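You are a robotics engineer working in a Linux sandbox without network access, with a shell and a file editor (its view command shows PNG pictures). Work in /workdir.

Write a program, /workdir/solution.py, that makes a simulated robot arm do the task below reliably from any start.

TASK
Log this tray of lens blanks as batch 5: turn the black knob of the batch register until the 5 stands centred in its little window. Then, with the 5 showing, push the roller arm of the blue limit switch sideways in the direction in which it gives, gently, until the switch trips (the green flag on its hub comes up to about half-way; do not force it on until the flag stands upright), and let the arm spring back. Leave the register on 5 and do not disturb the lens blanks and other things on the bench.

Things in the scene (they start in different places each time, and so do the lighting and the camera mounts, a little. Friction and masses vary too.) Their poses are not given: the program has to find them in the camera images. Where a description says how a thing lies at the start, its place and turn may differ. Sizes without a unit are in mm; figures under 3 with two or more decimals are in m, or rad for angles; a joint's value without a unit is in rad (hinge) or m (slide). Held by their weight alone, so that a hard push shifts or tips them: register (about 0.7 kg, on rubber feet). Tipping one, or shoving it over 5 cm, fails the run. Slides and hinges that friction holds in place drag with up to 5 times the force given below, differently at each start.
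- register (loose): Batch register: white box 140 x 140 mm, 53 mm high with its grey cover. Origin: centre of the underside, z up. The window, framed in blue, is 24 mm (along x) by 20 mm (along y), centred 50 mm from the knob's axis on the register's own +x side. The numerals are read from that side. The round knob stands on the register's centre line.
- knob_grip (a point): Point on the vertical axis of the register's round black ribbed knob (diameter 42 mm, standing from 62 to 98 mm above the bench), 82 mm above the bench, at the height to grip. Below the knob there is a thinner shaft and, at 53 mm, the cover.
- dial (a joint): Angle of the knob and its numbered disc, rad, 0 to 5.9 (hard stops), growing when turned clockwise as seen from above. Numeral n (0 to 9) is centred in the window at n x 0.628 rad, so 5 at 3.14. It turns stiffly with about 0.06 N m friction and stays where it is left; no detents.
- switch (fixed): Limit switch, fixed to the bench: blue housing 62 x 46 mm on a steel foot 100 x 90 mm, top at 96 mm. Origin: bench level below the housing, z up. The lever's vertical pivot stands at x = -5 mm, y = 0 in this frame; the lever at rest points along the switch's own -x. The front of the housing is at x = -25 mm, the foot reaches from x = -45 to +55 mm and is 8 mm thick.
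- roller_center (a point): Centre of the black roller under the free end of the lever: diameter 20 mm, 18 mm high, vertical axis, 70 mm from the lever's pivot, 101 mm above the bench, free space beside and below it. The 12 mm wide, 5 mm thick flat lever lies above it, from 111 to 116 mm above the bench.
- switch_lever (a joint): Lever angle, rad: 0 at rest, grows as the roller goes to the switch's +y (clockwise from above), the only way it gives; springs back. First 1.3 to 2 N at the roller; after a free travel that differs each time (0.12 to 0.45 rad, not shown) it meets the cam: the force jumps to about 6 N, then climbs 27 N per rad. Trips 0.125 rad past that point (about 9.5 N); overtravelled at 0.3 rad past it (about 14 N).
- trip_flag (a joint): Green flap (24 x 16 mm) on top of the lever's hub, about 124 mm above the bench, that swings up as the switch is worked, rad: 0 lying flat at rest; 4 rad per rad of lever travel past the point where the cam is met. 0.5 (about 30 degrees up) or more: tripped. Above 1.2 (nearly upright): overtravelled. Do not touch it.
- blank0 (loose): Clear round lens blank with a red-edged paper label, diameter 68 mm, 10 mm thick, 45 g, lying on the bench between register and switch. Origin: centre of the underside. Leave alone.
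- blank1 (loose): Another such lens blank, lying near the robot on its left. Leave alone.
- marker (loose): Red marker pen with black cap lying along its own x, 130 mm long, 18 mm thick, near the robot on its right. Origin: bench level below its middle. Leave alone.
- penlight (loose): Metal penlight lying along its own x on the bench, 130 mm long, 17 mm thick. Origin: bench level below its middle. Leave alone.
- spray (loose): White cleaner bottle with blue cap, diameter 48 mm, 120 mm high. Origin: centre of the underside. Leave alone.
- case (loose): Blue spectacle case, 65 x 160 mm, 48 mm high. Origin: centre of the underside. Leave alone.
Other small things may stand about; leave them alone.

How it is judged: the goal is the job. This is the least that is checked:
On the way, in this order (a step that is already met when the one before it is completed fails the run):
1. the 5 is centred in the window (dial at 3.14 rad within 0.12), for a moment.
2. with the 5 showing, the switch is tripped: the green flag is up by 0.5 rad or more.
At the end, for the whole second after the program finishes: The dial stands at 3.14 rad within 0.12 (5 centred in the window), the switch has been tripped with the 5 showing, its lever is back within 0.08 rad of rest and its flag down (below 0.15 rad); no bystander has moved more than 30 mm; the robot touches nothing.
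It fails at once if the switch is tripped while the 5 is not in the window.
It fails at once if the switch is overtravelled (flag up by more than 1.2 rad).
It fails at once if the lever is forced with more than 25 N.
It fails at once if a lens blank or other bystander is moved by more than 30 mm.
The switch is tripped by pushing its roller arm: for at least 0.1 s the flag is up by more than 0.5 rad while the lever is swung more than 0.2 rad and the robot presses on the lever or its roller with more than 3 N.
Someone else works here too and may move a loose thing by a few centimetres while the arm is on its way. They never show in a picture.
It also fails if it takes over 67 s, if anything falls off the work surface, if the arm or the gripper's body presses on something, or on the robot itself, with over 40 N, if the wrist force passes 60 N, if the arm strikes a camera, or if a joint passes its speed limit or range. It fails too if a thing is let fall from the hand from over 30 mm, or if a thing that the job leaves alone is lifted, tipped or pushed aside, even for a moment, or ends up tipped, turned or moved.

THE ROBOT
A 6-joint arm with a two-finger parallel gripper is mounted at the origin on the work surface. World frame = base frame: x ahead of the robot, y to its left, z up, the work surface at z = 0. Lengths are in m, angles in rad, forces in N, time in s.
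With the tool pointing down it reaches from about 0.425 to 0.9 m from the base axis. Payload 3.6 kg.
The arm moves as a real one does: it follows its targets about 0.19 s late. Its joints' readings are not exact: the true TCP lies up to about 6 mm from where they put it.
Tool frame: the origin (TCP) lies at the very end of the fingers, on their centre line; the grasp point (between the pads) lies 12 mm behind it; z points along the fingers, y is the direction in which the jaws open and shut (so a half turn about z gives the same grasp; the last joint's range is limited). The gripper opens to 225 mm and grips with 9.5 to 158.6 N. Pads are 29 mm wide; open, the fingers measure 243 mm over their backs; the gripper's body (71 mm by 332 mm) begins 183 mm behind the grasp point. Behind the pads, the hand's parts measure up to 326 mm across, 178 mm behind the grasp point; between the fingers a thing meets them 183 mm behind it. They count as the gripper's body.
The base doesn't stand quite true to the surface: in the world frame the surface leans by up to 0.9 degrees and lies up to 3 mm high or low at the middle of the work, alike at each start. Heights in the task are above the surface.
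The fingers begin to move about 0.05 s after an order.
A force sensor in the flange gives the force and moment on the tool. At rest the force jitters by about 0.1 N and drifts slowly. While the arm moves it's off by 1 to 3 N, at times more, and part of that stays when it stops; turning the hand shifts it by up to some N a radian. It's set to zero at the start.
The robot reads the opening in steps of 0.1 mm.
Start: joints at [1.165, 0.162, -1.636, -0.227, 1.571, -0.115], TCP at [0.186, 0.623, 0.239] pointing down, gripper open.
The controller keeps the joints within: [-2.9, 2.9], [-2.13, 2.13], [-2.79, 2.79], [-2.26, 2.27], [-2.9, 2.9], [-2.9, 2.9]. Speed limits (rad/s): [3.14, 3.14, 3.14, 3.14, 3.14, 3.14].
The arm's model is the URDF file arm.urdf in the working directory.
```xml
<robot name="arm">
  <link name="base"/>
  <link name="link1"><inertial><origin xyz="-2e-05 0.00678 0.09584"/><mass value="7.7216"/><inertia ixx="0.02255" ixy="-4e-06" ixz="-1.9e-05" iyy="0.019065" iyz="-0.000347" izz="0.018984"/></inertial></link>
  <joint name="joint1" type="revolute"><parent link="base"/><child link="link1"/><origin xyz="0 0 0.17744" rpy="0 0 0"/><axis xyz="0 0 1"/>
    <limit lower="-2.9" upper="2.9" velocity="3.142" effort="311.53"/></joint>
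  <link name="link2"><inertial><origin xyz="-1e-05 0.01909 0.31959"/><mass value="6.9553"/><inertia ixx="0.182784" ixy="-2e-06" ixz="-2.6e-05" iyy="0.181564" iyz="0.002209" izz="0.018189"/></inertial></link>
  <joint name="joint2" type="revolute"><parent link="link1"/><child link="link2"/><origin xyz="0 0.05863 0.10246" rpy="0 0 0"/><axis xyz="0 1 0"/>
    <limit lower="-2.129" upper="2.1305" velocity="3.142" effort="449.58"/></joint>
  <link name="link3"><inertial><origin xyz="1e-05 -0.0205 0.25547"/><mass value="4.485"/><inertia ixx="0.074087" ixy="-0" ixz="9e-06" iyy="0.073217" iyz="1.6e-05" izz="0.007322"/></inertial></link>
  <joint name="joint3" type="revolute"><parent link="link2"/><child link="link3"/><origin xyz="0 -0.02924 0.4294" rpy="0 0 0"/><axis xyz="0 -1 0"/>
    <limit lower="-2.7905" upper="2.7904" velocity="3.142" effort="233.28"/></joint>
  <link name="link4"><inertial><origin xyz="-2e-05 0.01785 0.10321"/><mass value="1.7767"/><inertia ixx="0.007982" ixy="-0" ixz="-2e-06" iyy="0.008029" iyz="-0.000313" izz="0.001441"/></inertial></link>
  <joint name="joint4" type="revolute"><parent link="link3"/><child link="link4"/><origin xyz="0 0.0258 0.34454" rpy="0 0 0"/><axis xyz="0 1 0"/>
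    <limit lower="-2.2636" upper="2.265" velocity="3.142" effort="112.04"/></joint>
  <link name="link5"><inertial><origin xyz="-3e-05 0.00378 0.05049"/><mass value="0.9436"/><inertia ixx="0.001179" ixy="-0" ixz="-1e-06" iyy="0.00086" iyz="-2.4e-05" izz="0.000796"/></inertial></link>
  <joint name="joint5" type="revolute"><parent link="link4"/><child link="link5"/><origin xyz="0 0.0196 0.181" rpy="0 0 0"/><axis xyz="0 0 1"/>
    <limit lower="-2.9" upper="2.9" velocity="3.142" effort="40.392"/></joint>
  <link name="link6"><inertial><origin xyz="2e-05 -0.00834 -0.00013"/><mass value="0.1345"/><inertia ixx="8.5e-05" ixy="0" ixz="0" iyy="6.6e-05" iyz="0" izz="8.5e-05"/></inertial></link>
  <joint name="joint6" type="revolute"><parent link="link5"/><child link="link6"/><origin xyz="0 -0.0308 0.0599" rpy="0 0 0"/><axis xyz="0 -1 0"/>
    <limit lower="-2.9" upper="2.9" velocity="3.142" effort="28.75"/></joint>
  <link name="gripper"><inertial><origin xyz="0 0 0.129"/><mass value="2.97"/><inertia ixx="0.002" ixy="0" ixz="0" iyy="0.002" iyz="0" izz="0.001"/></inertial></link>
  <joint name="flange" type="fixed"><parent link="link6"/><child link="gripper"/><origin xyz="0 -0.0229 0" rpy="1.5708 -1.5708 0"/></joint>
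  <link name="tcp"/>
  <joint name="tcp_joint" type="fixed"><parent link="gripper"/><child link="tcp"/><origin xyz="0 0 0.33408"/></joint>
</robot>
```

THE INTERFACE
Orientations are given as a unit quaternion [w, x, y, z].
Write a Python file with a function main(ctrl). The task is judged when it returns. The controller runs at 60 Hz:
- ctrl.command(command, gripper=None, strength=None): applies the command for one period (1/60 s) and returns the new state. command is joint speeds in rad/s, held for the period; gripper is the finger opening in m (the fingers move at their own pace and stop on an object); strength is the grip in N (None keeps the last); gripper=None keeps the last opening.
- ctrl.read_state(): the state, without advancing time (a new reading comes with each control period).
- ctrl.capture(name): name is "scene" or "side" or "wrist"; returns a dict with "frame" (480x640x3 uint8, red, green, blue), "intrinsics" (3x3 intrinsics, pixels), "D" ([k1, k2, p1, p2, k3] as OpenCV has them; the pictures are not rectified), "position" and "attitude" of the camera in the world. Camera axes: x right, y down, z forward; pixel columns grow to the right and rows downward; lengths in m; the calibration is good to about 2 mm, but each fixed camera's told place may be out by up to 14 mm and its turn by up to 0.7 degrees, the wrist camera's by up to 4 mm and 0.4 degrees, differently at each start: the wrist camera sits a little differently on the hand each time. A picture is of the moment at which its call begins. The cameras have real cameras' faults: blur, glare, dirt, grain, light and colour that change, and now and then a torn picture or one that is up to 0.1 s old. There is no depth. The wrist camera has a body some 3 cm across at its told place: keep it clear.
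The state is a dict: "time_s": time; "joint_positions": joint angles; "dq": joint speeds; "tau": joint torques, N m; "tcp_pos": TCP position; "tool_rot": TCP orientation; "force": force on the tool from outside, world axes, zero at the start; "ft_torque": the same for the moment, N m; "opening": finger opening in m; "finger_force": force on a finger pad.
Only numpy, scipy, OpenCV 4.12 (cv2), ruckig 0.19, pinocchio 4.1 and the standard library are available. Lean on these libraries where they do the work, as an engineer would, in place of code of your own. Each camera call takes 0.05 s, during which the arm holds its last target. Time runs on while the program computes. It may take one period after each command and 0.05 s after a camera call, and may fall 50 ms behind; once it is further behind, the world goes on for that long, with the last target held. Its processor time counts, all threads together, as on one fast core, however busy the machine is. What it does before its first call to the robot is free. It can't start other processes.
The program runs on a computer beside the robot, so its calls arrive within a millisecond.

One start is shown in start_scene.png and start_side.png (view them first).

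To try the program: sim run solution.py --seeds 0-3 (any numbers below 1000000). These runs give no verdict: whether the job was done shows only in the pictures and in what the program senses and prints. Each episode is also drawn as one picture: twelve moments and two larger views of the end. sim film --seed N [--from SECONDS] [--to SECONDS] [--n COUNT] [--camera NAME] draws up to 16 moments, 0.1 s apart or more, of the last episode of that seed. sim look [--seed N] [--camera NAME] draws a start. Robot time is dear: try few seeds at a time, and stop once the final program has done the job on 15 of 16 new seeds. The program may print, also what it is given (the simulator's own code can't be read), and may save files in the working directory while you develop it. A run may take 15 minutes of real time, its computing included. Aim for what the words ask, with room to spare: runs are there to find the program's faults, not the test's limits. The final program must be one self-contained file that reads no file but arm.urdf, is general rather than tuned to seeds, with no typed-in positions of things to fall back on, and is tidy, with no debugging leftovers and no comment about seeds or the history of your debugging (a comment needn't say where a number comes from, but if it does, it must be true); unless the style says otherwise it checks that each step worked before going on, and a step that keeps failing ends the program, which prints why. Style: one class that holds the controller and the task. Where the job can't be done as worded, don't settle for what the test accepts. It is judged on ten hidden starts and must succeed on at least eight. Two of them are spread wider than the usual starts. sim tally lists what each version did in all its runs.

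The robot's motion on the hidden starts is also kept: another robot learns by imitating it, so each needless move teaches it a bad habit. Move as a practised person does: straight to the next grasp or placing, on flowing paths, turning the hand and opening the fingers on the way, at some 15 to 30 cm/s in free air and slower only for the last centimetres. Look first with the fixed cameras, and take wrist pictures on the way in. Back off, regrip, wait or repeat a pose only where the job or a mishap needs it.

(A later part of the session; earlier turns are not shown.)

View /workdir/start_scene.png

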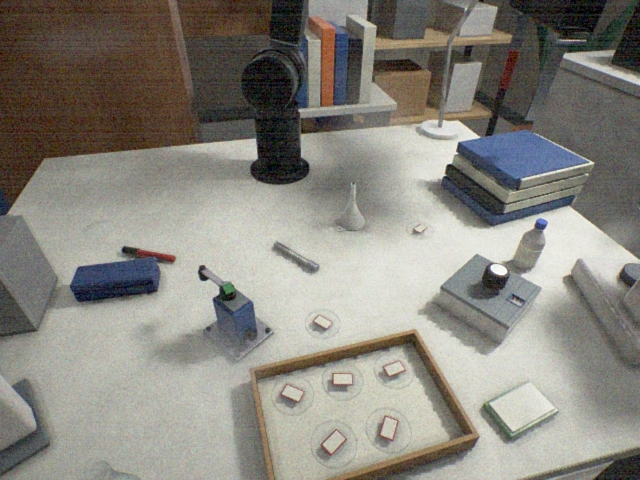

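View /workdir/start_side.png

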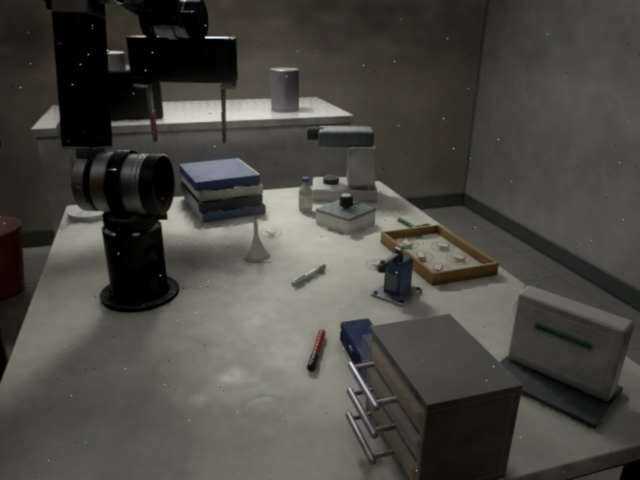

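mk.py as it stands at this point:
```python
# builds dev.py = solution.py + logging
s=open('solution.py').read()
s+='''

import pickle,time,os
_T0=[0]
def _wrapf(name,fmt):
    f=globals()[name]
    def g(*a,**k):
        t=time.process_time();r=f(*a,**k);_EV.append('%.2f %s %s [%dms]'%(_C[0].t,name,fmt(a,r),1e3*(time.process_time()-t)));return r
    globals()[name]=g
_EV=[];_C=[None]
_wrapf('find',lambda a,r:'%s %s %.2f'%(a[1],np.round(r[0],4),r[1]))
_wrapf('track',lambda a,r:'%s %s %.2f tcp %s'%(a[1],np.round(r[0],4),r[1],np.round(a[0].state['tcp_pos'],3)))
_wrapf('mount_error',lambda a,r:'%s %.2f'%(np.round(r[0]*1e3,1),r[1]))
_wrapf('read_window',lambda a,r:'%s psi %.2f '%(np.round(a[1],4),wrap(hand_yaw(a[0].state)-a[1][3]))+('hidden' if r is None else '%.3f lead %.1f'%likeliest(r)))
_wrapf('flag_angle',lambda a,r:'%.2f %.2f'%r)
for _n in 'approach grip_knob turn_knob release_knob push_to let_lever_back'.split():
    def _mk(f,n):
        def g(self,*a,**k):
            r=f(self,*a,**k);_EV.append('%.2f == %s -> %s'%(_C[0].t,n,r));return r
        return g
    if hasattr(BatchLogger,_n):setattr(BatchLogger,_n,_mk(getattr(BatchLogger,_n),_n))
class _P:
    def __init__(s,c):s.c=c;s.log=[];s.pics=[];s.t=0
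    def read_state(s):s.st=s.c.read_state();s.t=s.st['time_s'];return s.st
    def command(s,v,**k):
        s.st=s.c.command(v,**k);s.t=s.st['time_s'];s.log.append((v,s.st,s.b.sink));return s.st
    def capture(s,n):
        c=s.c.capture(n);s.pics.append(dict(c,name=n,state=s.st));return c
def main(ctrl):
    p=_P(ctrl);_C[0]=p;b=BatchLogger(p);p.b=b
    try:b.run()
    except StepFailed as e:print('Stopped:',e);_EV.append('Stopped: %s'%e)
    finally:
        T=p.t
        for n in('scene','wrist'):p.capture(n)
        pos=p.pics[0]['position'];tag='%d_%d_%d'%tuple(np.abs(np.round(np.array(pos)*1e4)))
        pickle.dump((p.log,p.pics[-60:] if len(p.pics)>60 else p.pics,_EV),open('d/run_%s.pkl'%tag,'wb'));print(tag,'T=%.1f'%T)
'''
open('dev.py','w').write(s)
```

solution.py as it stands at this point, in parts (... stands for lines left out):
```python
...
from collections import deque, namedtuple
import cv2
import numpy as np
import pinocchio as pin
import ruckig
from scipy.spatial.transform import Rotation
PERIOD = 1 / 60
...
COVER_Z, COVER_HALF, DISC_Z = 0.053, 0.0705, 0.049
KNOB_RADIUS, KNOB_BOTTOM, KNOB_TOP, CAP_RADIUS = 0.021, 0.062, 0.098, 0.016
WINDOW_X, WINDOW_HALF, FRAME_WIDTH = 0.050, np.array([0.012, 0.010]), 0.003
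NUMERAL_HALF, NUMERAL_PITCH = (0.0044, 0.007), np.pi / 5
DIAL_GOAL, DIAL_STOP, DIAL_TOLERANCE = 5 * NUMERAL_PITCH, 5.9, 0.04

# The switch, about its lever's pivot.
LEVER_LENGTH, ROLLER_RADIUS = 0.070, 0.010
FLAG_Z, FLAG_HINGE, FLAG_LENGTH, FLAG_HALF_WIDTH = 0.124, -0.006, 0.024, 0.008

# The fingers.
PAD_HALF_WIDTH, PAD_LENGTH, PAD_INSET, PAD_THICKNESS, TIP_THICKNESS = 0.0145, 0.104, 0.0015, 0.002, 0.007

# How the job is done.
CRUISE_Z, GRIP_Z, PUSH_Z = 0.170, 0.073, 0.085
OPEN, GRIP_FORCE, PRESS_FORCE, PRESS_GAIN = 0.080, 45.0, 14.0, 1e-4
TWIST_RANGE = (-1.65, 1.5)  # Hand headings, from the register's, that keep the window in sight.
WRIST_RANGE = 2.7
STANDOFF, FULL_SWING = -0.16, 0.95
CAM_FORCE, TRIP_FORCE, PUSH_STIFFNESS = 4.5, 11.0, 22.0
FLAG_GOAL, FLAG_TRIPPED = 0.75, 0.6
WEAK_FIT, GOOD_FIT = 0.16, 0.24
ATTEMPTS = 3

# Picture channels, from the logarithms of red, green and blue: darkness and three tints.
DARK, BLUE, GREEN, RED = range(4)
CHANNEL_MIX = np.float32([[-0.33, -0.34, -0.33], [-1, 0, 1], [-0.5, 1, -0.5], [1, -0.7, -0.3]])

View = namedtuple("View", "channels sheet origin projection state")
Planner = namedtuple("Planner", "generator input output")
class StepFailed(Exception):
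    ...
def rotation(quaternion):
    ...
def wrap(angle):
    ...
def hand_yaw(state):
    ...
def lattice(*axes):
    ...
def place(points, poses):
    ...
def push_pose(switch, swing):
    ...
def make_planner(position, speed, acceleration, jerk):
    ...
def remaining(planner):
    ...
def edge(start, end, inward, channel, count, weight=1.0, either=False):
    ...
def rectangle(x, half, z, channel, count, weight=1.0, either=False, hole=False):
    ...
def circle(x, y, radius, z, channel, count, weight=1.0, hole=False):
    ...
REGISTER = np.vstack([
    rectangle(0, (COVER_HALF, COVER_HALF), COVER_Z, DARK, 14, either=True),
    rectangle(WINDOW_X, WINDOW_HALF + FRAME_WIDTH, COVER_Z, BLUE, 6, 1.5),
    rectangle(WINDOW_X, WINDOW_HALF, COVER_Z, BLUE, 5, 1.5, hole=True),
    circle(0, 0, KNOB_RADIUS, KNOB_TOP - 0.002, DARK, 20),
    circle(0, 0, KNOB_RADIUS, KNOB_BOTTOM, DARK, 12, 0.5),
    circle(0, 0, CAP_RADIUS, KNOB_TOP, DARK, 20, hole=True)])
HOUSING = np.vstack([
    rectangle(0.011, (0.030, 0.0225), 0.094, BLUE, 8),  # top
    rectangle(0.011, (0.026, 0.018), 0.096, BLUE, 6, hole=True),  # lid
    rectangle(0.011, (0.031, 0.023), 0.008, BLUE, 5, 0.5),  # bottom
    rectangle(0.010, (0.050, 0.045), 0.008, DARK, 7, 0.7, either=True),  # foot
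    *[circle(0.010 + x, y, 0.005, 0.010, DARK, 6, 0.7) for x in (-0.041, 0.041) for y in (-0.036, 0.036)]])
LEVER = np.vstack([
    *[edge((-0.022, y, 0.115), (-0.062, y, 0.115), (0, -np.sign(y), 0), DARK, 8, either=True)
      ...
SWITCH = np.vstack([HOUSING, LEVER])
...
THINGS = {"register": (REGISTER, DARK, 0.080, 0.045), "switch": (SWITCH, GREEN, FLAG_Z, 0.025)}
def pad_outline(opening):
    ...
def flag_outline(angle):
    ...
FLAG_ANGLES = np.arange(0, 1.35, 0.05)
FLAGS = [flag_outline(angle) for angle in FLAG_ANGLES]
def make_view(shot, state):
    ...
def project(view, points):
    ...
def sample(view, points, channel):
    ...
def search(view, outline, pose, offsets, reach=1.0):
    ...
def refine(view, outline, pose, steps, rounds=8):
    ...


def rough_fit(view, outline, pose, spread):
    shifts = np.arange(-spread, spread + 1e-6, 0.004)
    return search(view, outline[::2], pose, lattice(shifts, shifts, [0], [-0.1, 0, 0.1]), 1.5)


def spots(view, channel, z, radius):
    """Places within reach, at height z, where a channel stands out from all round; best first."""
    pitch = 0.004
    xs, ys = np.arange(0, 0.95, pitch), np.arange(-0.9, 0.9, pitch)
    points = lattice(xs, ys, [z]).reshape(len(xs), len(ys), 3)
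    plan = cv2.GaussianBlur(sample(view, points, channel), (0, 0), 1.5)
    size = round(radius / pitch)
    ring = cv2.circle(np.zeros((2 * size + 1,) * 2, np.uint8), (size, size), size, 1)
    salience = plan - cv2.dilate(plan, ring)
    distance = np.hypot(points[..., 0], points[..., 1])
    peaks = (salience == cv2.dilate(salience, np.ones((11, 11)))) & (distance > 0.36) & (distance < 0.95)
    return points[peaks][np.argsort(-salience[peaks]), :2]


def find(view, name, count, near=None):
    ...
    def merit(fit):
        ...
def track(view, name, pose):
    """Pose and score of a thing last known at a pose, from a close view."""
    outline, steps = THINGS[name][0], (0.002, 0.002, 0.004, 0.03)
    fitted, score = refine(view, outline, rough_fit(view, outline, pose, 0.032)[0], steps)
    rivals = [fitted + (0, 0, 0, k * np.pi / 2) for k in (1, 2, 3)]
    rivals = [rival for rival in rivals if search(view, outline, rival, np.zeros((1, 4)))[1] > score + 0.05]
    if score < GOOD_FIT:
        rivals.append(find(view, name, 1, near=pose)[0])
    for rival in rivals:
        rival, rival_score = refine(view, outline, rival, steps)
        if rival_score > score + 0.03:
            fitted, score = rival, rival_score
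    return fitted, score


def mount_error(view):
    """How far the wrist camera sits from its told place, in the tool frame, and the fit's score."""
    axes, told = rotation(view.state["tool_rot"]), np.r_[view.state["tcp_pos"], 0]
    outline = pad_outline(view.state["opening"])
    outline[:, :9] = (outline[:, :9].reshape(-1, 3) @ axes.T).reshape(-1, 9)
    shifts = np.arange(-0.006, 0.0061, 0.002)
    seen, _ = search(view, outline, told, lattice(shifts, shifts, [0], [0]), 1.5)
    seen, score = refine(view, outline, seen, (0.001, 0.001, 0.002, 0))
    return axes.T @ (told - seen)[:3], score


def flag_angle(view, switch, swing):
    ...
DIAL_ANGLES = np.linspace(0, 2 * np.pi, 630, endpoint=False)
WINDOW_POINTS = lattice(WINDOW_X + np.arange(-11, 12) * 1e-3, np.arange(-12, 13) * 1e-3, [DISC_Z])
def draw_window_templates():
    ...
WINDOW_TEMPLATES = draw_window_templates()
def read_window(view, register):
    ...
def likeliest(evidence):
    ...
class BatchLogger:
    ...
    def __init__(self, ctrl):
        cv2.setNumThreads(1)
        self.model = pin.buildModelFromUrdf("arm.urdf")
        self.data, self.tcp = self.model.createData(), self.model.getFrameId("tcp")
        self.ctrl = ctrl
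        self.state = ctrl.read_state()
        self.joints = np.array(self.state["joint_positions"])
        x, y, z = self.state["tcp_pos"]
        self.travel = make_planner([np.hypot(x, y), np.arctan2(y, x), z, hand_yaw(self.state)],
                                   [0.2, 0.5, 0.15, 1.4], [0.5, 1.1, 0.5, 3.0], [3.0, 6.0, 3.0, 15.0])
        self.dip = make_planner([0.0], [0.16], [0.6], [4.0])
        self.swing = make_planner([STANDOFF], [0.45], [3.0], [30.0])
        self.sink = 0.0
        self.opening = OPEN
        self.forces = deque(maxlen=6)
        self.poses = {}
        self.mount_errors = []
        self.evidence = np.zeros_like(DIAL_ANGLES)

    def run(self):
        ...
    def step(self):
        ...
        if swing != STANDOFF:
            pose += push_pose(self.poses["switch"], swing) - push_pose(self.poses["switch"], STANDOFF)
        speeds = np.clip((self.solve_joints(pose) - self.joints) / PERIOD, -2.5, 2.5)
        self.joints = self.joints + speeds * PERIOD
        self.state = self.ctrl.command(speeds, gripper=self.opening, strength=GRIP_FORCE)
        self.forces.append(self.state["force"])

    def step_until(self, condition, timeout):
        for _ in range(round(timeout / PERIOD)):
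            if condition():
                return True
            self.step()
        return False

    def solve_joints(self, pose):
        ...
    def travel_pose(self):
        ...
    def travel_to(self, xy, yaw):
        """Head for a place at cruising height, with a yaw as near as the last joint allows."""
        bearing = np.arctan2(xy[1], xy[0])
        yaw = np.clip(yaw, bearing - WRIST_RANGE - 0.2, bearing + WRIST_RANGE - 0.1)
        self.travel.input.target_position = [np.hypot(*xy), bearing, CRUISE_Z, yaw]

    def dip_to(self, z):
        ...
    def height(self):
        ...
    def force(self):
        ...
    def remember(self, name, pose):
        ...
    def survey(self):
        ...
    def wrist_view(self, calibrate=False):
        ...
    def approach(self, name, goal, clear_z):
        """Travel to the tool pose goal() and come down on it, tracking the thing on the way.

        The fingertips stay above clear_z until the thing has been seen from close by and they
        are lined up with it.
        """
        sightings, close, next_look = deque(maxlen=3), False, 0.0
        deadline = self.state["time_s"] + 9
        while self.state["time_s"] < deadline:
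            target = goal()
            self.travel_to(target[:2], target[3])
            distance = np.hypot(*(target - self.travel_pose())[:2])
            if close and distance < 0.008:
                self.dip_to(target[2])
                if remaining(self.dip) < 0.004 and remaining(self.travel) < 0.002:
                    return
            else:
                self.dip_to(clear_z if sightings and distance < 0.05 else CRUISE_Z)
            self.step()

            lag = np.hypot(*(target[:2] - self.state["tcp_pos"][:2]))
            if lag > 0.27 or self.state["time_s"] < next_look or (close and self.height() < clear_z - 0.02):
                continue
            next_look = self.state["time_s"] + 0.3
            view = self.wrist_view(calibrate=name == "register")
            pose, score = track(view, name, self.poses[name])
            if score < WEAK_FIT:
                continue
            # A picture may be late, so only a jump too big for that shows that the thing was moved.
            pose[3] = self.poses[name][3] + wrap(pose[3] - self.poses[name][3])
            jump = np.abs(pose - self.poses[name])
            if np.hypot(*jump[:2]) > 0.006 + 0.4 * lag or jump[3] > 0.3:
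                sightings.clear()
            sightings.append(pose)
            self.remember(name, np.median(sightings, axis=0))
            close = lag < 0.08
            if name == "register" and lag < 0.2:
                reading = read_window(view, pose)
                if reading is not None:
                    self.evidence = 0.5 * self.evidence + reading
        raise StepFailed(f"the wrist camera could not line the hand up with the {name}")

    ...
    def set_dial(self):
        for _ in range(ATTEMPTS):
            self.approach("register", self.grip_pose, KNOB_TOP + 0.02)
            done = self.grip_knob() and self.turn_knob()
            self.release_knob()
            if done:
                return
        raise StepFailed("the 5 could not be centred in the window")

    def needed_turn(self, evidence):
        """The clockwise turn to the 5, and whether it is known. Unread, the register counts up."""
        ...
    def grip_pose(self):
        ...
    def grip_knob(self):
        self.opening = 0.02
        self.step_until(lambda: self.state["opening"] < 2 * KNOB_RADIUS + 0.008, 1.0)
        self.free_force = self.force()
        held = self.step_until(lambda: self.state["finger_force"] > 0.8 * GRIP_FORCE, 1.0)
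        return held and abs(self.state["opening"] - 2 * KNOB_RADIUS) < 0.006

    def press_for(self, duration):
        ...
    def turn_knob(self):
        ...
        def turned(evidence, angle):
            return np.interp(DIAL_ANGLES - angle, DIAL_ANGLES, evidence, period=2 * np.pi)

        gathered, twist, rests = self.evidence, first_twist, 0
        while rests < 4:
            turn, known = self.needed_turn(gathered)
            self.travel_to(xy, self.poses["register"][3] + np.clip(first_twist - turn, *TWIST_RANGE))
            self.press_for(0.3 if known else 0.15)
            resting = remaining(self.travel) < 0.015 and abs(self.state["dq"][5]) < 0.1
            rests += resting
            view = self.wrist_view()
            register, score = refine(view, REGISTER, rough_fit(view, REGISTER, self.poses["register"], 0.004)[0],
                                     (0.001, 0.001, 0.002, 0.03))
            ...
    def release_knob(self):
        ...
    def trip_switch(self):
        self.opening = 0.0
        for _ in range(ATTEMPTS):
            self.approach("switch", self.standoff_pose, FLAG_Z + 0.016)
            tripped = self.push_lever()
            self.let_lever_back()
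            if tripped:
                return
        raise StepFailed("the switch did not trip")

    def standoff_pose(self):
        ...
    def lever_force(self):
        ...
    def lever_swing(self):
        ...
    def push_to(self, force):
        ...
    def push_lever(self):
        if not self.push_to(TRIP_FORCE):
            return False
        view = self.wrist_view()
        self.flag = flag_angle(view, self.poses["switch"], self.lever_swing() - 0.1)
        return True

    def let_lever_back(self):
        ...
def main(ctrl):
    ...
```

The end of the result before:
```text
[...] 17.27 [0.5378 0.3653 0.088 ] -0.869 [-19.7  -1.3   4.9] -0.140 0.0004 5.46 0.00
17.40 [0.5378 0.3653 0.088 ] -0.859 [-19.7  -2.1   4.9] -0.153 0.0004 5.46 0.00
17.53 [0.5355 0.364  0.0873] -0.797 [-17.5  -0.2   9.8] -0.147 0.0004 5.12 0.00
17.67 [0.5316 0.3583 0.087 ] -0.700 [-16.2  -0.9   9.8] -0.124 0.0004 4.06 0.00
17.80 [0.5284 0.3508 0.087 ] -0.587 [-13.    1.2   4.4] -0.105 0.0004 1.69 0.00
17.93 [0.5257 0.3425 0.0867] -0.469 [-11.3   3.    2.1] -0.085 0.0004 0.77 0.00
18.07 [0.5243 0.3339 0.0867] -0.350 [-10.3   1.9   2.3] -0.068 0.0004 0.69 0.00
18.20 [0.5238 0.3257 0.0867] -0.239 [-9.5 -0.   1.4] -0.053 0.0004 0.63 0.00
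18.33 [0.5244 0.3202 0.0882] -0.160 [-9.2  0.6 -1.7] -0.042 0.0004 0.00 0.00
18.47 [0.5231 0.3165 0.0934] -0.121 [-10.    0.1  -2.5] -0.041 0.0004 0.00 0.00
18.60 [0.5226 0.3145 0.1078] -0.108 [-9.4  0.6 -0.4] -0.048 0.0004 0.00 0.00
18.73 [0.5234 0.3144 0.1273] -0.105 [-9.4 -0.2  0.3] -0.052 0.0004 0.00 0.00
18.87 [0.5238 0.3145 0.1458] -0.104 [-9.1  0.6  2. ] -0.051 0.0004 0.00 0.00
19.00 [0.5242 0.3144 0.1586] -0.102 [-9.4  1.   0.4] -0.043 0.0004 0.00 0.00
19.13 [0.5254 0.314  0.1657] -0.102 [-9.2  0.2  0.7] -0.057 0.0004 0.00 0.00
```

```bash
cd /workdir; cat > pv.py <<'E'
import pickle,sys,glob,os,numpy as np
from solution import *
f=glob.glob('d/run_%s*'%sys.argv[1])[0] if sys.argv[1]!='-' else max(glob.glob('d/run_*'),key=os.path.getmtime)
log,pics,ev=pickle.load(open(f,'rb'));t0,t1=float(sys.argv[2]),float(sys.argv[3]);k=float(sys.argv[4]) if len(sys.argv)>4 else 1
ims=[]
for p in pics:
    if p['name']=='wrist' and t0<=p['state']['time_s']<=t1:
        im=p['frame'][...,::-1];im=np.clip(im*(220/np.percentile(im[:320],98)),0,255).astype(np.uint8)
        im=im[:340] if k==1 else cv2.resize(im[int(240-170/k):int(240+170/k),int(310-240/k):int(310+240/k)],(480,340),interpolation=cv2.INTER_CUBIC)
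        im=im.copy();cv2.putText(im,'%.2f'%p['state']['time_s'],(5,20),0,.7,(0,0,255),2);ims.append(im)
n=3 if k==1 else 4
ims+=[ims[0]*0]*(-len(ims)%n)
cv2.imwrite('d/v.png',np.vstack([np.hstack(ims[i:i+n]) for i in range(0,len(ims),n)]))
E
python3 pv.py - 14.6 20 4; cp d/v.png d/v2.png; python3 pv.py - 11 12.9
```

View /workdir/d/v.png

View /workdir/d/v2.png

```bash
cd /workdir; sim film --seed 1 --from 16.3 --to 17.4 --n 4 --camera side
```

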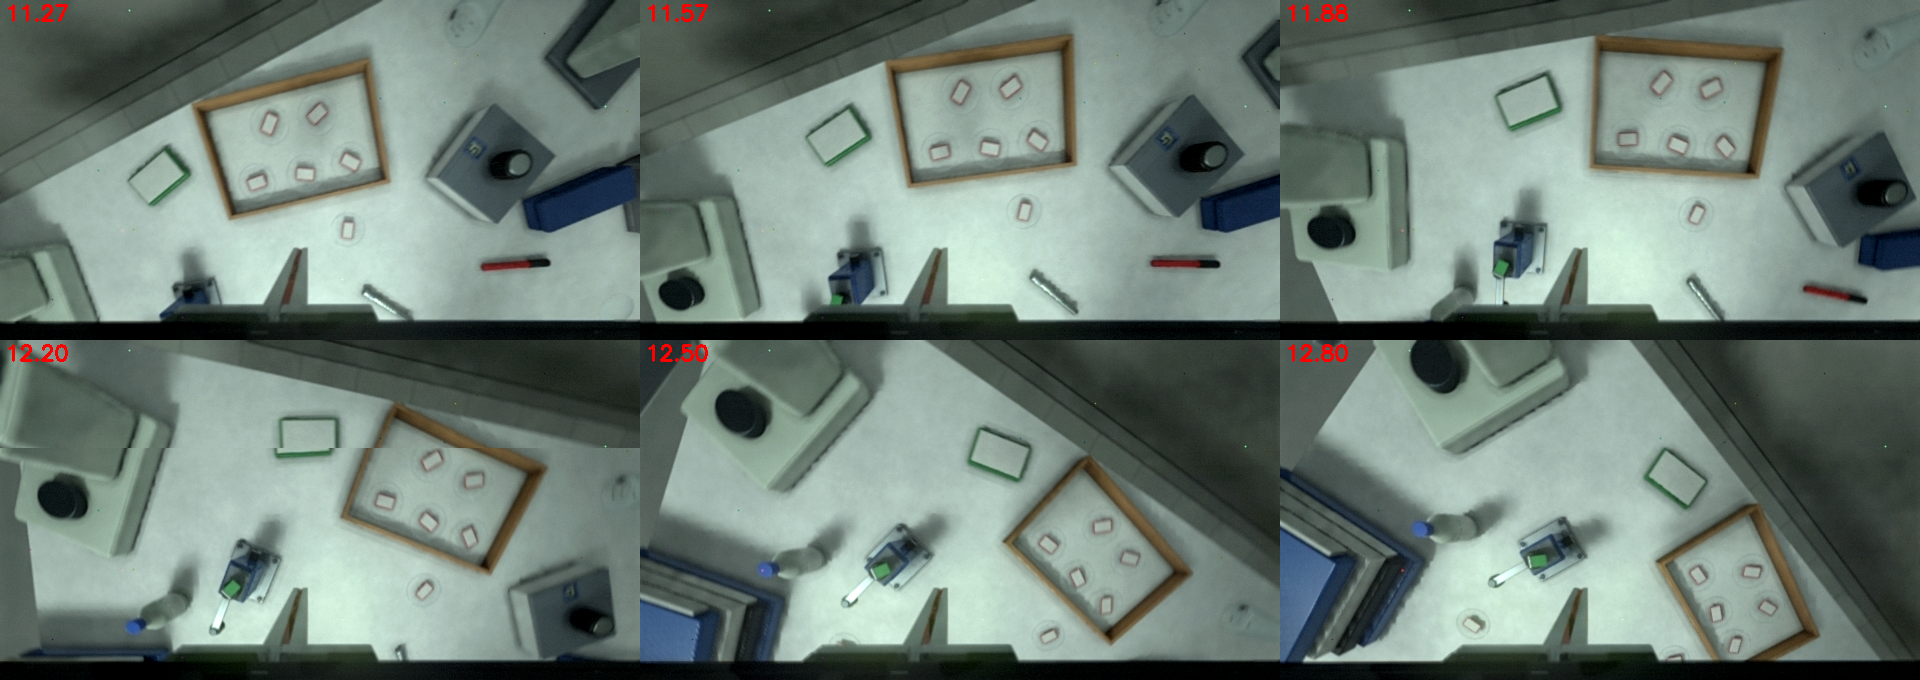

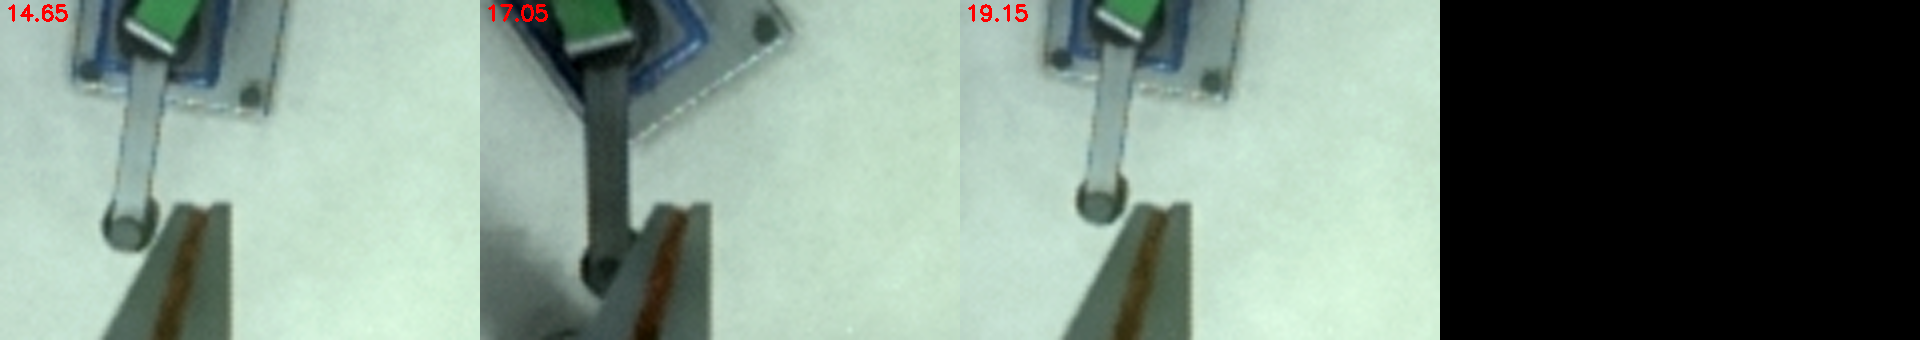

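```text
picture: /workdir/pics/part_0_1.png
```

```bash
cd /workdir; cat > t5.py <<'E'
import pickle,glob,lib
from solution import *
log,pics,ev=pickle.load(open(glob.glob('d/run_10770*')[0],'rb'))
m=np.array([.0034,.0035,-.001]);ims=[]
for p in [p for p in pics if p['name']=='wrist'][-3:]:
    p['position']=p['position']+rotation(p['state']['tool_rot'])@m
    v=make_view(p,p['state']);q,s=refine(v,HOUSING,np.array([.6,.3228,.006,-.261]),(.001,.001,.002,.02))
    l,s2=search(v,LEVER,q,lattice([0],[0],[0],np.arange(-.9,.1,.01)));print(q,s,'lever',q[3]-l[3],s2,'hand',q[3]-hand_yaw(p['state']))
    im=lib.ortho(p,q[0],q[1],q[3]-.35,q[2]+.124,.03,.0001);im=np.clip(im*(240/np.percentile(im,99)),0,255).astype(np.uint8)
    ims.append(lib.grid(im,.03,.0001,.005))
cv2.imwrite('d/v.png',np.hstack(ims))
E
python3 t5.py
```

View /workdir/d/v.png

View /workdir/pics/part_0_1.png

```text
[ 0.60016807  0.32296807  0.0052845  -0.26191238] 0.45692020654678345 lever -7.771561172376096e-16 0.45388638973236084 hand -0.16651556396842698
[ 0.59953193  0.32115042  0.0030998  -0.2528366 ] 0.4594917893409729 lever 0.6399999999999999 0.39908456802368164 hand 0.6061652606798935
[ 0.60019742  0.32295438  0.003706   -0.25570702] 0.4439195990562439 lever -7.771561172376096e-16 0.4873684346675873 hand -0.15409542203940407
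```

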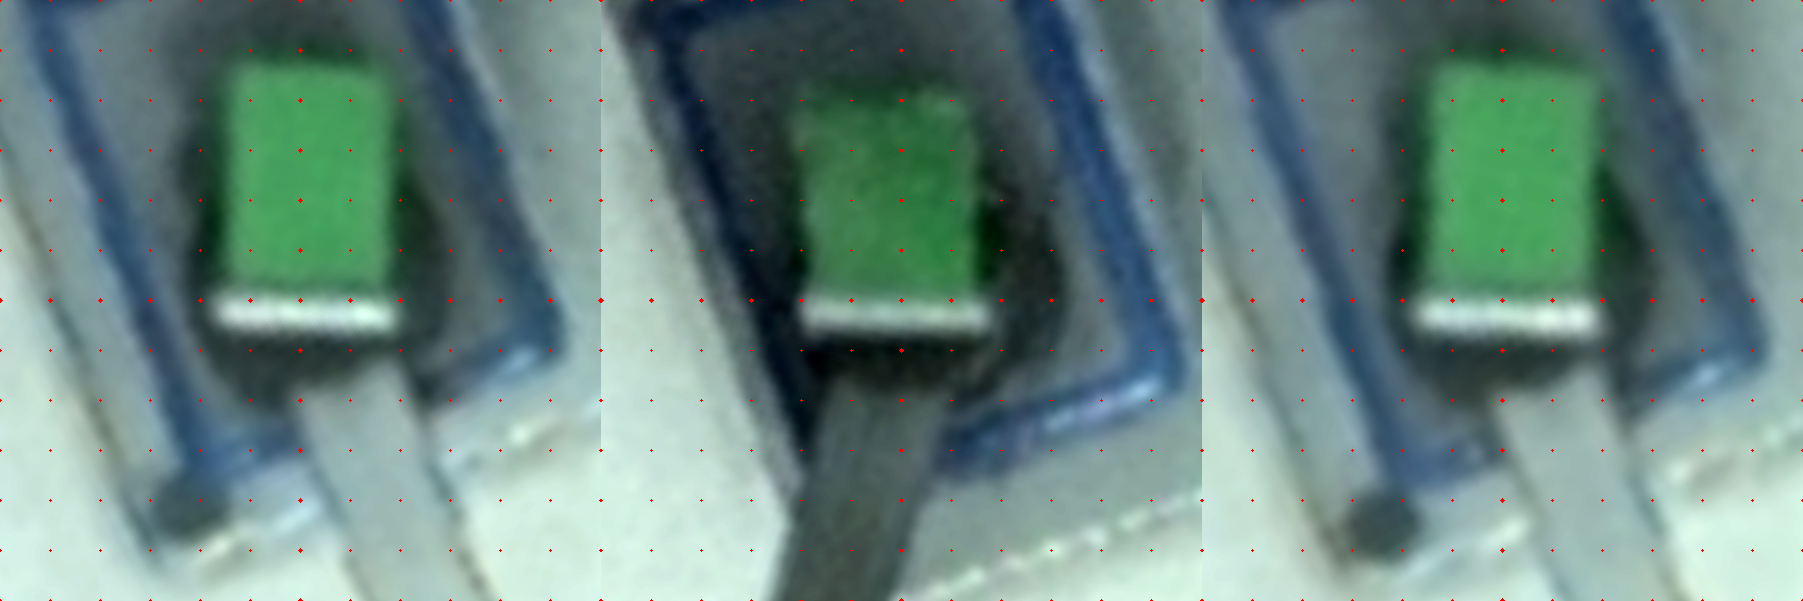

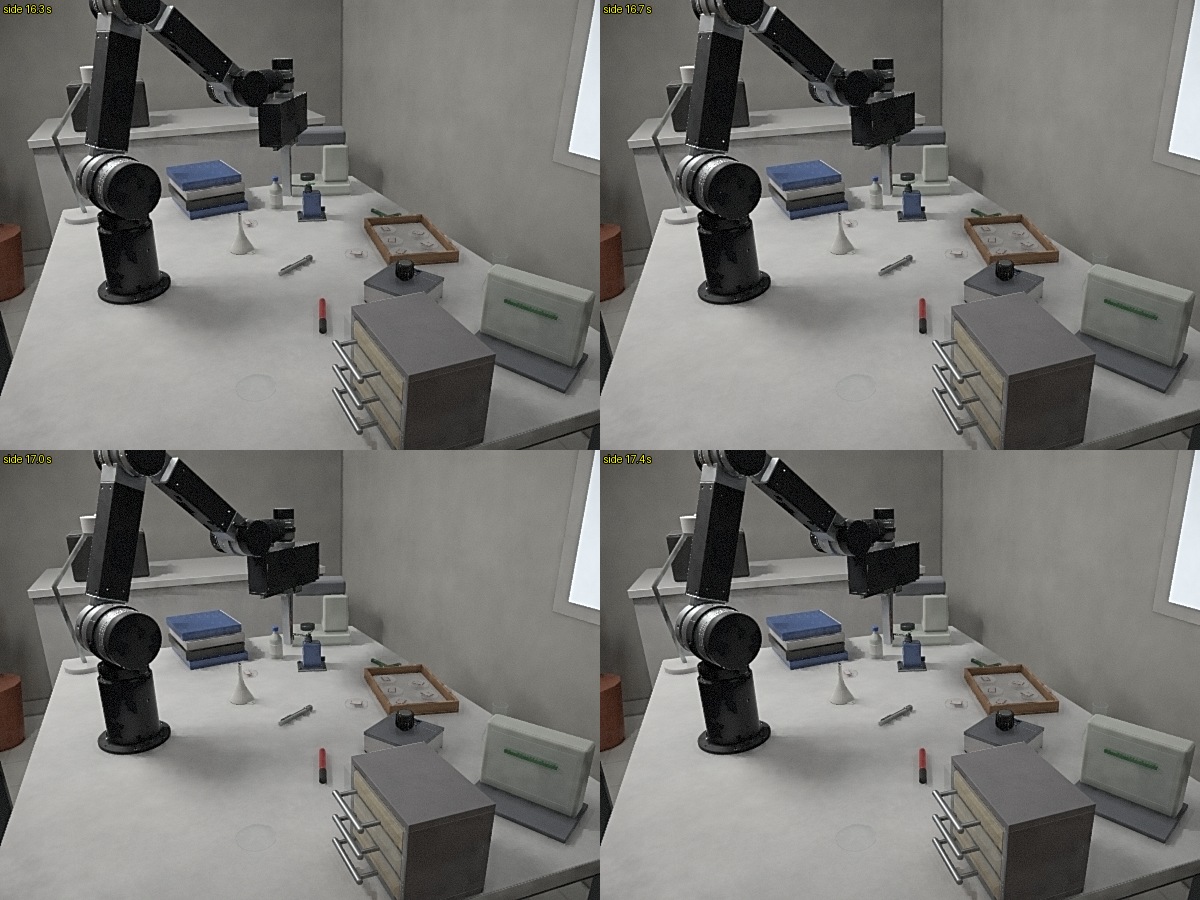

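```bash
cd /workdir; python3 - <<'E'
s=open('solution.py').read()
def rep(a,b):
    global s
    assert s.count(a)==1,a
    s=s.replace(a,b)
rep("FLAG_HALF_WIDTH = 0.124, -0.006,","FLAG_HALF_WIDTH = 0.124, 0.0,")
rep("14.0, 1e-4","14.0, 2.5e-4")
rep("CRUISE_Z, GRIP_Z, PUSH_Z = 0.170, 0.073, 0.085","CRUISE_SPEED, CRUISE_Z, GRIP_Z, PUSH_Z = 0.28, 0.170, 0.073, 0.085")
rep("[0.2, 0.5, 0.15, 1.4], [0.5,","TRAVEL_SPEEDS, [0.5,")
rep("OPEN, GRIP_FORCE","TRAVEL_SPEEDS = (0.15, 0.6, 0.15, 1.4)  # Radius, bearing, height, yaw.\nOPEN, GRIP_FORCE")
rep("""        bearing = np.arctan2(xy[1], xy[0])
        yaw = np.clip(yaw, bearing - WRIST_RANGE - 0.2, bearing + WRIST_RANGE - 0.1)
        self.travel.input.target_position = [np.hypot(*xy), bearing, CRUISE_Z, yaw]
""","""        radius, bearing = np.hypot(*xy), np.arctan2(xy[1], xy[0])
        yaw = np.clip(yaw, bearing - WRIST_RANGE - 0.2, bearing + WRIST_RANGE - 0.1)
        self.travel.input.target_position = [radius, bearing, CRUISE_Z, yaw]
        speeds = list(TRAVEL_SPEEDS)
        speeds[1] = min(speeds[1], CRUISE_SPEED / max(radius, self.travel.input.current_position[0]))
        self.travel.input.max_velocity = speeds
""")
rep("""            lag = np.hypot(*(target[:2] - self.state["tcp_pos"][:2]))
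            if lag > 0.27 or self.state["time_s"] < next_look or (close and self.height() < clear_z - 0.02):
                continue
""","""            # The gripper's body hides what lies behind the fingers.
            ahead, aside, _ = (target[:3] - self.state["tcp_pos"]) @ rotation(self.state["tool_rot"])
            lag = np.hypot(ahead, aside)
            in_sight = lag < 0.2 and ahead > -0.06
            if not in_sight or self.state["time_s"] < next_look or (close and self.height() < clear_z - 0.02):
                continue
""")
rep("""            if name == "register" and lag < 0.2:""","""            if name == "register":""")
rep("""            if done:
                return
        raise StepFailed("the 5 could not be centred in the window")
""","""            if done and self.five_stays():
                return
        raise StepFailed("the 5 could not be centred in the window")

    def five_stays(self):
        \"\"\"Set off for the switch and look back at the window; False if it has lost the 5.\"\"\"
        standoff = self.standoff_pose()
        self.travel_to(standoff[:2], standoff[3])
        self.opening = 0.0
        for delay in (0.45, 0.2, 0.2):
            self.step_for(delay)
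            view = self.wrist_view()
            register, score = settle(view, REGISTER, self.poses["register"], 0.016)
            reading = read_window(view, register) if score > WEAK_FIT else None
            if reading is not None:
                self.evidence = reading
                return reading[np.abs(DIAL_ANGLES - DIAL_GOAL) < 2 * DIAL_TOLERANCE].max() > -5
        return True
""")
rep("""        for _ in range(ATTEMPTS):
            self.approach("register",""","""        for _ in range(ATTEMPTS):
            self.opening = OPEN
            self.approach("register",""")
rep("""    def step_until(self""","""    def step_for(self, duration):
        for _ in range(round(duration / PERIOD)):
            self.step()

    def step_until(self""")
rep("""def spots(""","""def settle(view, outline, pose, spread):
    \"\"\"Pose and score of an outline known to lie within a spread of a pose.\"\"\"
    return refine(view, outline, rough_fit(view, outline, pose, spread)[0], CLOSE_STEPS)


def spots(""")
rep("""    outline, steps = THINGS[name][0], (0.002, 0.002, 0.004, 0.03)
    fitted, score = refine(view, outline, rough_fit(view, outline, pose, 0.032)[0], steps)
""","""    outline = THINGS[name][0]
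    fitted, score = settle(view, outline, pose, 0.032)
""")
rep("""refine(view, outline, rival, steps)
        if rival_score > score + 0.03:""","""refine(view, outline, rival, CLOSE_STEPS)
        if rival_score > score + 0.05:""")
rep("""refine(view, REGISTER, rough_fit(view, REGISTER, self.poses["register"], 0.004)[0],
                                     (0.001, 0.001, 0.002, 0.03))""","""settle(view, REGISTER, self.poses["register"], 0.004)""")
rep("ATTEMPTS = 3","CLOSE_STEPS = (0.002, 0.002, 0.004, 0.03)\nATTEMPTS = 3")
rep("""        self.opening = 0.0
        for _ in range(ATTEMPTS):
            self.approach("switch\"""","""        for _ in range(ATTEMPTS):
            self.approach("switch\"""")
rep("self.lever_swing() - 0.1)","self.lever_swing() - 0.25)")
rep("self.swing = make_planner([STANDOFF], [0.45], [3.0], [30.0])","self.swing = make_planner([STANDOFF], [0.45], [2.5], [20.0])")
open('solution.py','w').write(s)
s=open('mk.py').read()
s=s.replace("class _P:","""_llb=BatchLogger.let_lever_back
def _l2(self):
    if EXTRA:
        self.step_for(.2)
        for n in('scene','scene','side','side','wrist'):self.ctrl.capture(n)
    _llb(self)
BatchLogger.let_lever_back=_l2
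class _P:""").replace("open('dev.py','w').write(s)","import sys\nopen('dev.py','w').write(s+'EXTRA=%s\\n'%(len(sys.argv)>1))")
open('mk.py','w').write(s)
E
cat > sm.py <<'E'
# summary of the last n runs
import pickle,sys,glob,os,numpy as np
from solution import *
for f in sorted(glob.glob('d/run_*'),key=os.path.getmtime)[-int(sys.argv[1]):]:
    log,pics,ev=pickle.load(open(f,'rb'));print('#####',f)
    if len(sys.argv)>2:print('\n'.join(e for e in ev if 'mount' not in e))
    me=[e.split('mount_error ')[1].split(' [')[0] for e in ev if 'mount' in e];print('mount',me)
    t=np.array([s['time_s'] for _,s,_ in log]);F=np.array([s['force'] for _,s,_ in log]);ff=np.array([s['finger_force'] for _,s,_ in log]);M=np.array([s['ft_torque'][2] for _,s,_ in log])
    Rs=np.array([rotation(s['tool_rot']) for _,s,_ in log]);P=np.array([s['tcp_pos'] for _,s,_ in log]);op=np.array([s['opening'] for _,s,_ in log])
    free=(ff==0);A=(Rs-Rs[0])[:,:2,:2];b=np.linalg.lstsq(A[free].reshape(-1,2),F[free,:2].ravel(),rcond=None)[0];F[:,:2]-=A@b
    Ft=np.einsum('nji,nj->ni',Rs,F);g=np.where(ff>30)[0]
    print('grip F',[np.round(Ft[g[int(k*(len(g)-6))]:][:6].mean(0),1).tolist() for k in np.linspace(0,1,7)],'sink %.1f..%.1f'%(1e3*min(log[i][2] for i in g),1e3*max(log[i][2] for i in g)))
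    p=np.where((op<.005)&(ff>0))[0]
    if len(p):
        i=p[np.argmax(ff[p])];print('push 2ff %.1f wrist'%(2*ff[i]),np.round(Ft[i-4:i+4].mean(0),1),'maxF %.1f'%np.linalg.norm(Ft[p],axis=1).max(),'first contact yaw %.3f top yaw %.3f'%(hand_yaw(log[p[0]][1]),hand_yaw(log[i][1])))
    print('vmax %.2f'%(np.linalg.norm(P[6:]-P[:-6],axis=1)/(t[6:]-t[:-6])).max(),'T %.1f'%t[-1])
E
python3 mk.py x; sim run dev.py --seeds 2-4; python3 sm.py 3 v
```

```text
seed 2: ran (15.83 s, 0.07 s of it while the program computed)
  peaks (forces smoothed over 0.04 s; joint_speed as a share of its limit): {'wrist_N': 24.96, 'joint_speed': 0.42}
  printed:
    Done: the register shows 5, and the switch was tripped and has sprung back.
    10875_1306_5987 T=14.4
seed 3: ran (17.88 s, 0.05 s of it while the program computed)
  peaks (forces smoothed over 0.04 s; joint_speed as a share of its limit): {'wrist_N': 24.33, 'joint_speed': 0.42}
  printed:
    Done: the register shows 5, and the switch was tripped and has sprung back.
    10894_1443_6004 T=16.5
seed 4: ran (16.42 s, 0.09 s of it while the program computed)
  peaks (forces smoothed over 0.04 s; joint_speed as a share of its limit): {'wrist_N': 28.12, 'joint_speed': 0.45}
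  printed:
    Done: the register shows 5, and the switch was tripped and has sprung back.
    10861_1217_6071 T=15.0
seed 2 drawn, picture: /workdir/pics/film_8_2.png
seed 3 drawn, picture: /workdir/pics/film_8_3.png
seed 4 drawn, picture: /workdir/pics/film_8_4.png
3 run
##### d/run_10875_1306_5987.pkl
0.00 find register [ 0.5609  0.1067  0.     -0.6732] 0.38 [307ms]
0.00 find switch [ 0.613  -0.2345  0.     -0.1516] 0.33 [115ms]
2.80 find register [ 0.6068  0.0767  0.     -0.0212] 0.11 [83ms]
2.80 track register [ 0.5666  0.102   0.0076 -0.6697] 0.23 tcp [0.556 0.184 0.183] [108ms]
2.80 read_window [ 0.5666  0.102   0.0076 -0.6697] psi 1.57 1.316 lead 8.0 [7ms]
3.10 track register [ 0.5674  0.096   0.0051 -0.6747] 0.33 tcp [0.565 0.128 0.175] [16ms]
3.10 read_window [ 0.5674  0.096   0.0051 -0.6747] psi 1.54 1.307 lead 12.0 [4ms]
3.40 track register [ 0.5663  0.1004  0.0044 -0.6593] 0.33 tcp [0.568 0.105 0.154] [30ms]
3.40 read_window [ 0.5663  0.1004  0.0044 -0.6593] psi 1.49 1.316 lead 12.0 [5ms]
3.77 == approach -> None
4.15 == grip_knob -> True
4.55 read_window [ 0.5686  0.0994  0.0053 -0.6661] psi 1.49 1.307 lead 12.0 [4ms]
4.90 read_window [ 0.5686  0.0991  0.0052 -0.6675] psi 1.33 1.476 lead 7.0 [7ms]
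5.25 read_window [ 0.5686  0.0989  0.0048 -0.6697] psi 0.96 1.835 lead 7.0 [8ms]
5.60 read_window [ 0.5683  0.0994  0.0049 -0.6844] psi 0.56 2.254 lead 2.0 [8ms]
5.95 read_window [ 0.5678  0.0995  0.005  -0.6859] psi 0.14 2.673 lead 12.0 [4ms]
6.30 read_window [ 0.5684  0.099   0.0069 -0.6902] psi -0.19 3.002 lead 0.3 [8ms]
6.65 read_window [ 0.5684  0.0993  0.0064 -0.6871] psi -0.30 3.112 lead 6.1 [8ms]
6.65 == turn_knob -> True
7.28 == release_knob -> None
7.73 read_window [ 0.5698  0.0956  0.0113 -0.685 ] psi -0.26 3.112 lead 2.0 [7ms]
8.42 track switch [ 0.6124 -0.2473  0.005  -0.1669] 0.36 tcp [ 0.581 -0.059  0.17 ] [20ms]
8.73 track switch [ 0.6119 -0.2474  0.0035 -0.1658] 0.43 tcp [ 0.572 -0.134  0.17 ] [23ms]
9.03 track switch [ 0.6116 -0.2489  0.0036 -0.1763] 0.44 tcp [ 0.557 -0.2    0.17 ] [19ms]
9.35 track switch [ 6.116e-01 -2.484e-01  2.000e-04 -1.862e-01] 0.40 tcp [ 0.542 -0.249  0.164] [20ms]
9.80 == approach -> None
11.85 == push_to -> True
11.85 flag_angle 0.70 0.30 [51ms]
14.43 == let_lever_back -> None
mount ['[ 3.7  0.1 -3.7] 0.45', '[ 3.5 -0.2 -1.5] 0.47', '[ 3.6 -0.1 -5.5] 0.52']
grip F [[-6.7, -4.3, -14.5], [-6.7, -5.8, -16.7], [-4.0, 4.2, -11.6], [-1.6, 4.8, -7.9], [-0.5, 7.1, -11.5], [-0.1, 11.2, -20.4], [0.8, 12.9, -21.3]] sink -0.8..0.3
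push 2ff 11.0 wrist [ 0.5 11.2 -2.2] maxF 11.9 first contact yaw -0.182 top yaw -0.762
vmax 0.28 T 14.4
##### d/run_10861_1217_6071.pkl
0.00 find register [ 0.4796  0.1474  0.     -0.5057] 0.34 [219ms]
0.00 find switch [ 0.6272 -0.158   0.      0.15  ] 0.27 [123ms]
2.54 track register [ 0.5025  0.1458 -0.0028 -0.5088] 0.30 tcp [0.484 0.211 0.183] [15ms]
2.54 read_window [ 0.5025  0.1458 -0.0028 -0.5088] psi 1.55 1.107 lead 4.8 [9ms]
2.84 track register [ 0.5029  0.145  -0.003  -0.5189] 0.42 tcp [0.485 0.163 0.175] [24ms]
2.84 read_window [ 0.5029  0.145  -0.003  -0.5189] psi 1.54 1.107 lead 7.9 [10ms]
3.14 track register [ 0.5027  0.1443 -0.0042 -0.5044] 0.45 tcp [0.49  0.149 0.157] [23ms]
3.14 read_window [ 0.5027  0.1443 -0.0042 -0.5044] psi 1.51 1.127 lead 5.9 [3ms]
3.44 track register [ 0.5043  0.144  -0.0062 -0.5123] 0.44 tcp [0.502 0.147 0.125] [23ms]
3.44 read_window [ 0.5043  0.144  -0.0062 -0.5123] psi 1.51 1.117 lead 9.5 [8ms]
3.71 == approach -> None
4.09 == grip_knob -> True
4.49 read_window [ 0.5047  0.1436 -0.002  -0.5079] psi 1.49 1.127 lead 6.3 [8ms]
4.84 read_window [ 0.5045  0.1441 -0.0017 -0.5423] psi 1.36 1.257 lead 9.6 [8ms]
5.19 read_window [ 0.506   0.1443  0.0027 -0.5217] psi 0.97 1.666 lead 0.8 [7ms]
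5.54 read_window [ 0.5056  0.1432  0.0009 -0.5041] psi 0.53 5.874 lead 0.1 [4ms]
5.89 read_window [ 0.5049  0.1433 -0.0009 -0.5189] psi 0.13 2.503 lead 7.6 [8ms]
6.24 read_window [ 5.049e-01  1.429e-01 -5.000e-04 -5.123e-01] psi -0.27 2.892 lead 0.1 [3ms]
6.59 read_window [ 0.505   0.1434 -0.0008 -0.52  ] psi -0.48 3.112 lead 8.6 [9ms]
6.94 read_window [ 0.5049  0.1432 -0.0013 -0.5159] psi -0.51 3.132 lead 8.9 [4ms]
6.94 == turn_knob -> True
7.62 == release_knob -> None
8.07 read_window [ 0.5076  0.1398  0.0056 -0.5056] psi -0.46 3.132 lead 8.7 [4ms]
8.76 track switch [ 0.6512 -0.1643  0.0024  0.1935] 0.41 tcp [0.557 0.001 0.173] [27ms]
9.07 track switch [ 0.6426 -0.1576  0.0033  0.1481] 0.43 tcp [ 0.566 -0.071  0.173] [19ms]
9.38 track switch [ 0.6418 -0.1587 -0.0007  0.1511] 0.44 tcp [ 0.575 -0.137  0.174] [27ms]
9.68 track switch [ 0.6411 -0.1582 -0.0033  0.1343] 0.43 tcp [ 0.573 -0.184  0.166] [23ms]
10.14 == approach -> None
12.34 == push_to -> True
12.34 flag_angle 0.70 0.54 [91ms]
15.03 == let_lever_back -> None
mount ['[1.5 0.7 0.8] 0.67', '[ 1.2  0.6 -0.1] 0.70', '[ 0.7  0.4 -1.2] 0.70', '[ 0.9  0.5 -2. ] 0.71']
grip F [[-5.2, -7.6, -18.6], [-7.2, -7.0, -20.7], [2.4, 7.0, -13.1], [2.3, 9.4, -15.7], [0.5, 12.0, -20.6], [1.3, 12.3, -20.5], [4.3, 6.4, -26.8]] sink -3.7..0.0
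push 2ff 11.0 wrist [ 0.2 10.6 -3.1] maxF 11.9 first contact yaw 0.175 top yaw -0.474
vmax 0.29 T 15.0
##### d/run_10894_1443_6004.pkl
0.00 find register [ 0.5345 -0.215   0.     -0.254 ] 0.38 [243ms]
0.00 find switch [ 0.568   0.1248  0.     -0.15  ] 0.37 [115ms]
4.12 track register [ 0.5252 -0.2244  0.0047 -0.2378] 0.42 tcp [ 0.561 -0.163  0.178] [20ms]
4.12 read_window [ 0.5252 -0.2244  0.0047 -0.2378] psi 1.49 6.044 lead 0.1 [3ms]
4.42 track register [ 0.5276 -0.2182  0.0012 -0.24  ] 0.45 tcp [ 0.541 -0.206  0.173] [16ms]
4.42 read_window [ 0.5276 -0.2182  0.0012 -0.24  ] psi 1.49 1.037 lead 2.5 [8ms]
4.72 track register [ 0.527  -0.2177  0.0024 -0.2459] 0.50 tcp [ 0.53  -0.223  0.155] [23ms]
4.72 read_window [ 0.527  -0.2177  0.0024 -0.2459] psi 1.50 2.284 lead 0.3 [7ms]
5.10 == approach -> None
5.48 == grip_knob -> True
5.73 read_window [ 0.5288 -0.2182  0.0026 -0.2375] psi 1.50 4.817 lead 0.0 [4ms]
5.93 read_window [ 0.529  -0.2182  0.0027 -0.24  ] psi 1.49 0.588 lead 1.4 [4ms]
6.13 read_window [ 0.529  -0.2182  0.0019 -0.2435] psi 1.44 0.568 lead 0.6 [8ms]
6.33 read_window [ 0.5291 -0.2182  0.0024 -0.2466] psi 1.32 0.559 lead 2.9 [3ms]
6.68 read_window [ 0.5299 -0.2183  0.0019 -0.2482] psi 0.97 2.812 lead 0.2 [3ms]
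6.88 read_window [ 0.5303 -0.2191  0.0014 -0.2448] psi 0.73 1.147 lead 2.6 [8ms]
7.23 read_window [ 0.5307 -0.2197  0.0015 -0.2428] psi 0.33 0.928 lead 0.2 [8ms]
7.58 read_window [ 0.5308 -0.2204  0.001  -0.2338] psi -0.10 1.975 lead 2.7 [8ms]
7.93 read_window [ 5.301e-01 -2.206e-01  2.000e-04 -2.418e-01] psi -0.51 2.394 lead 8.9 [7ms]
8.28 read_window [ 0.5299 -0.2212  0.0015 -0.2504] psi -0.91 4.179 lead 0.1 [4ms]
8.63 read_window [ 0.529  -0.2214  0.0025 -0.2464] psi -1.19 3.082 lead 6.2 [7ms]
8.98 read_window [ 0.5281 -0.2236  0.0066 -0.226 ] psi -1.26 3.132 lead 5.0 [10ms]
8.98 == turn_knob -> True
9.63 == release_knob -> None
10.08 read_window [ 5.296e-01 -2.212e-01 -2.000e-04 -2.429e-01] psi -1.19 3.122 lead 4.7 [4ms]
11.08 track switch [ 0.5643  0.1256  0.005  -0.15  ] 0.43 tcp [0.531 0.034 0.175] [27ms]
11.38 track switch [ 0.5645  0.1265  0.0076 -0.146 ] 0.48 tcp [0.512 0.087 0.173] [15ms]
11.70 track switch [ 0.5652  0.1274  0.0081 -0.1373] 0.51 tcp [0.497 0.106 0.154] [15ms]
11.97 == approach -> None
13.97 == push_to -> True
13.97 flag_angle 0.80 0.59 [87ms]
16.48 == let_lever_back -> None
mount ['[ 1.9  0.7 -1.3] 0.70', '[ 1.5  0.7 -0.5] 0.71', '[ 1.4  0.6 -0.5] 0.71']
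grip F [[-2.2, -9.6, -17.3], [-4.0, -11.2, -19.4], [-5.6, -10.4, -20.2], [-11.3, -4.5, -19.9], [-9.4, -0.2, -18.5], [-4.3, -2.9, -17.0], [-2.6, -6.5, -18.1]] sink -4.0..0.0
push 2ff 10.9 wrist [-0.7 11.  -3.7] maxF 11.8 first contact yaw -0.124 top yaw -0.659
vmax 0.28 T 16.5
```

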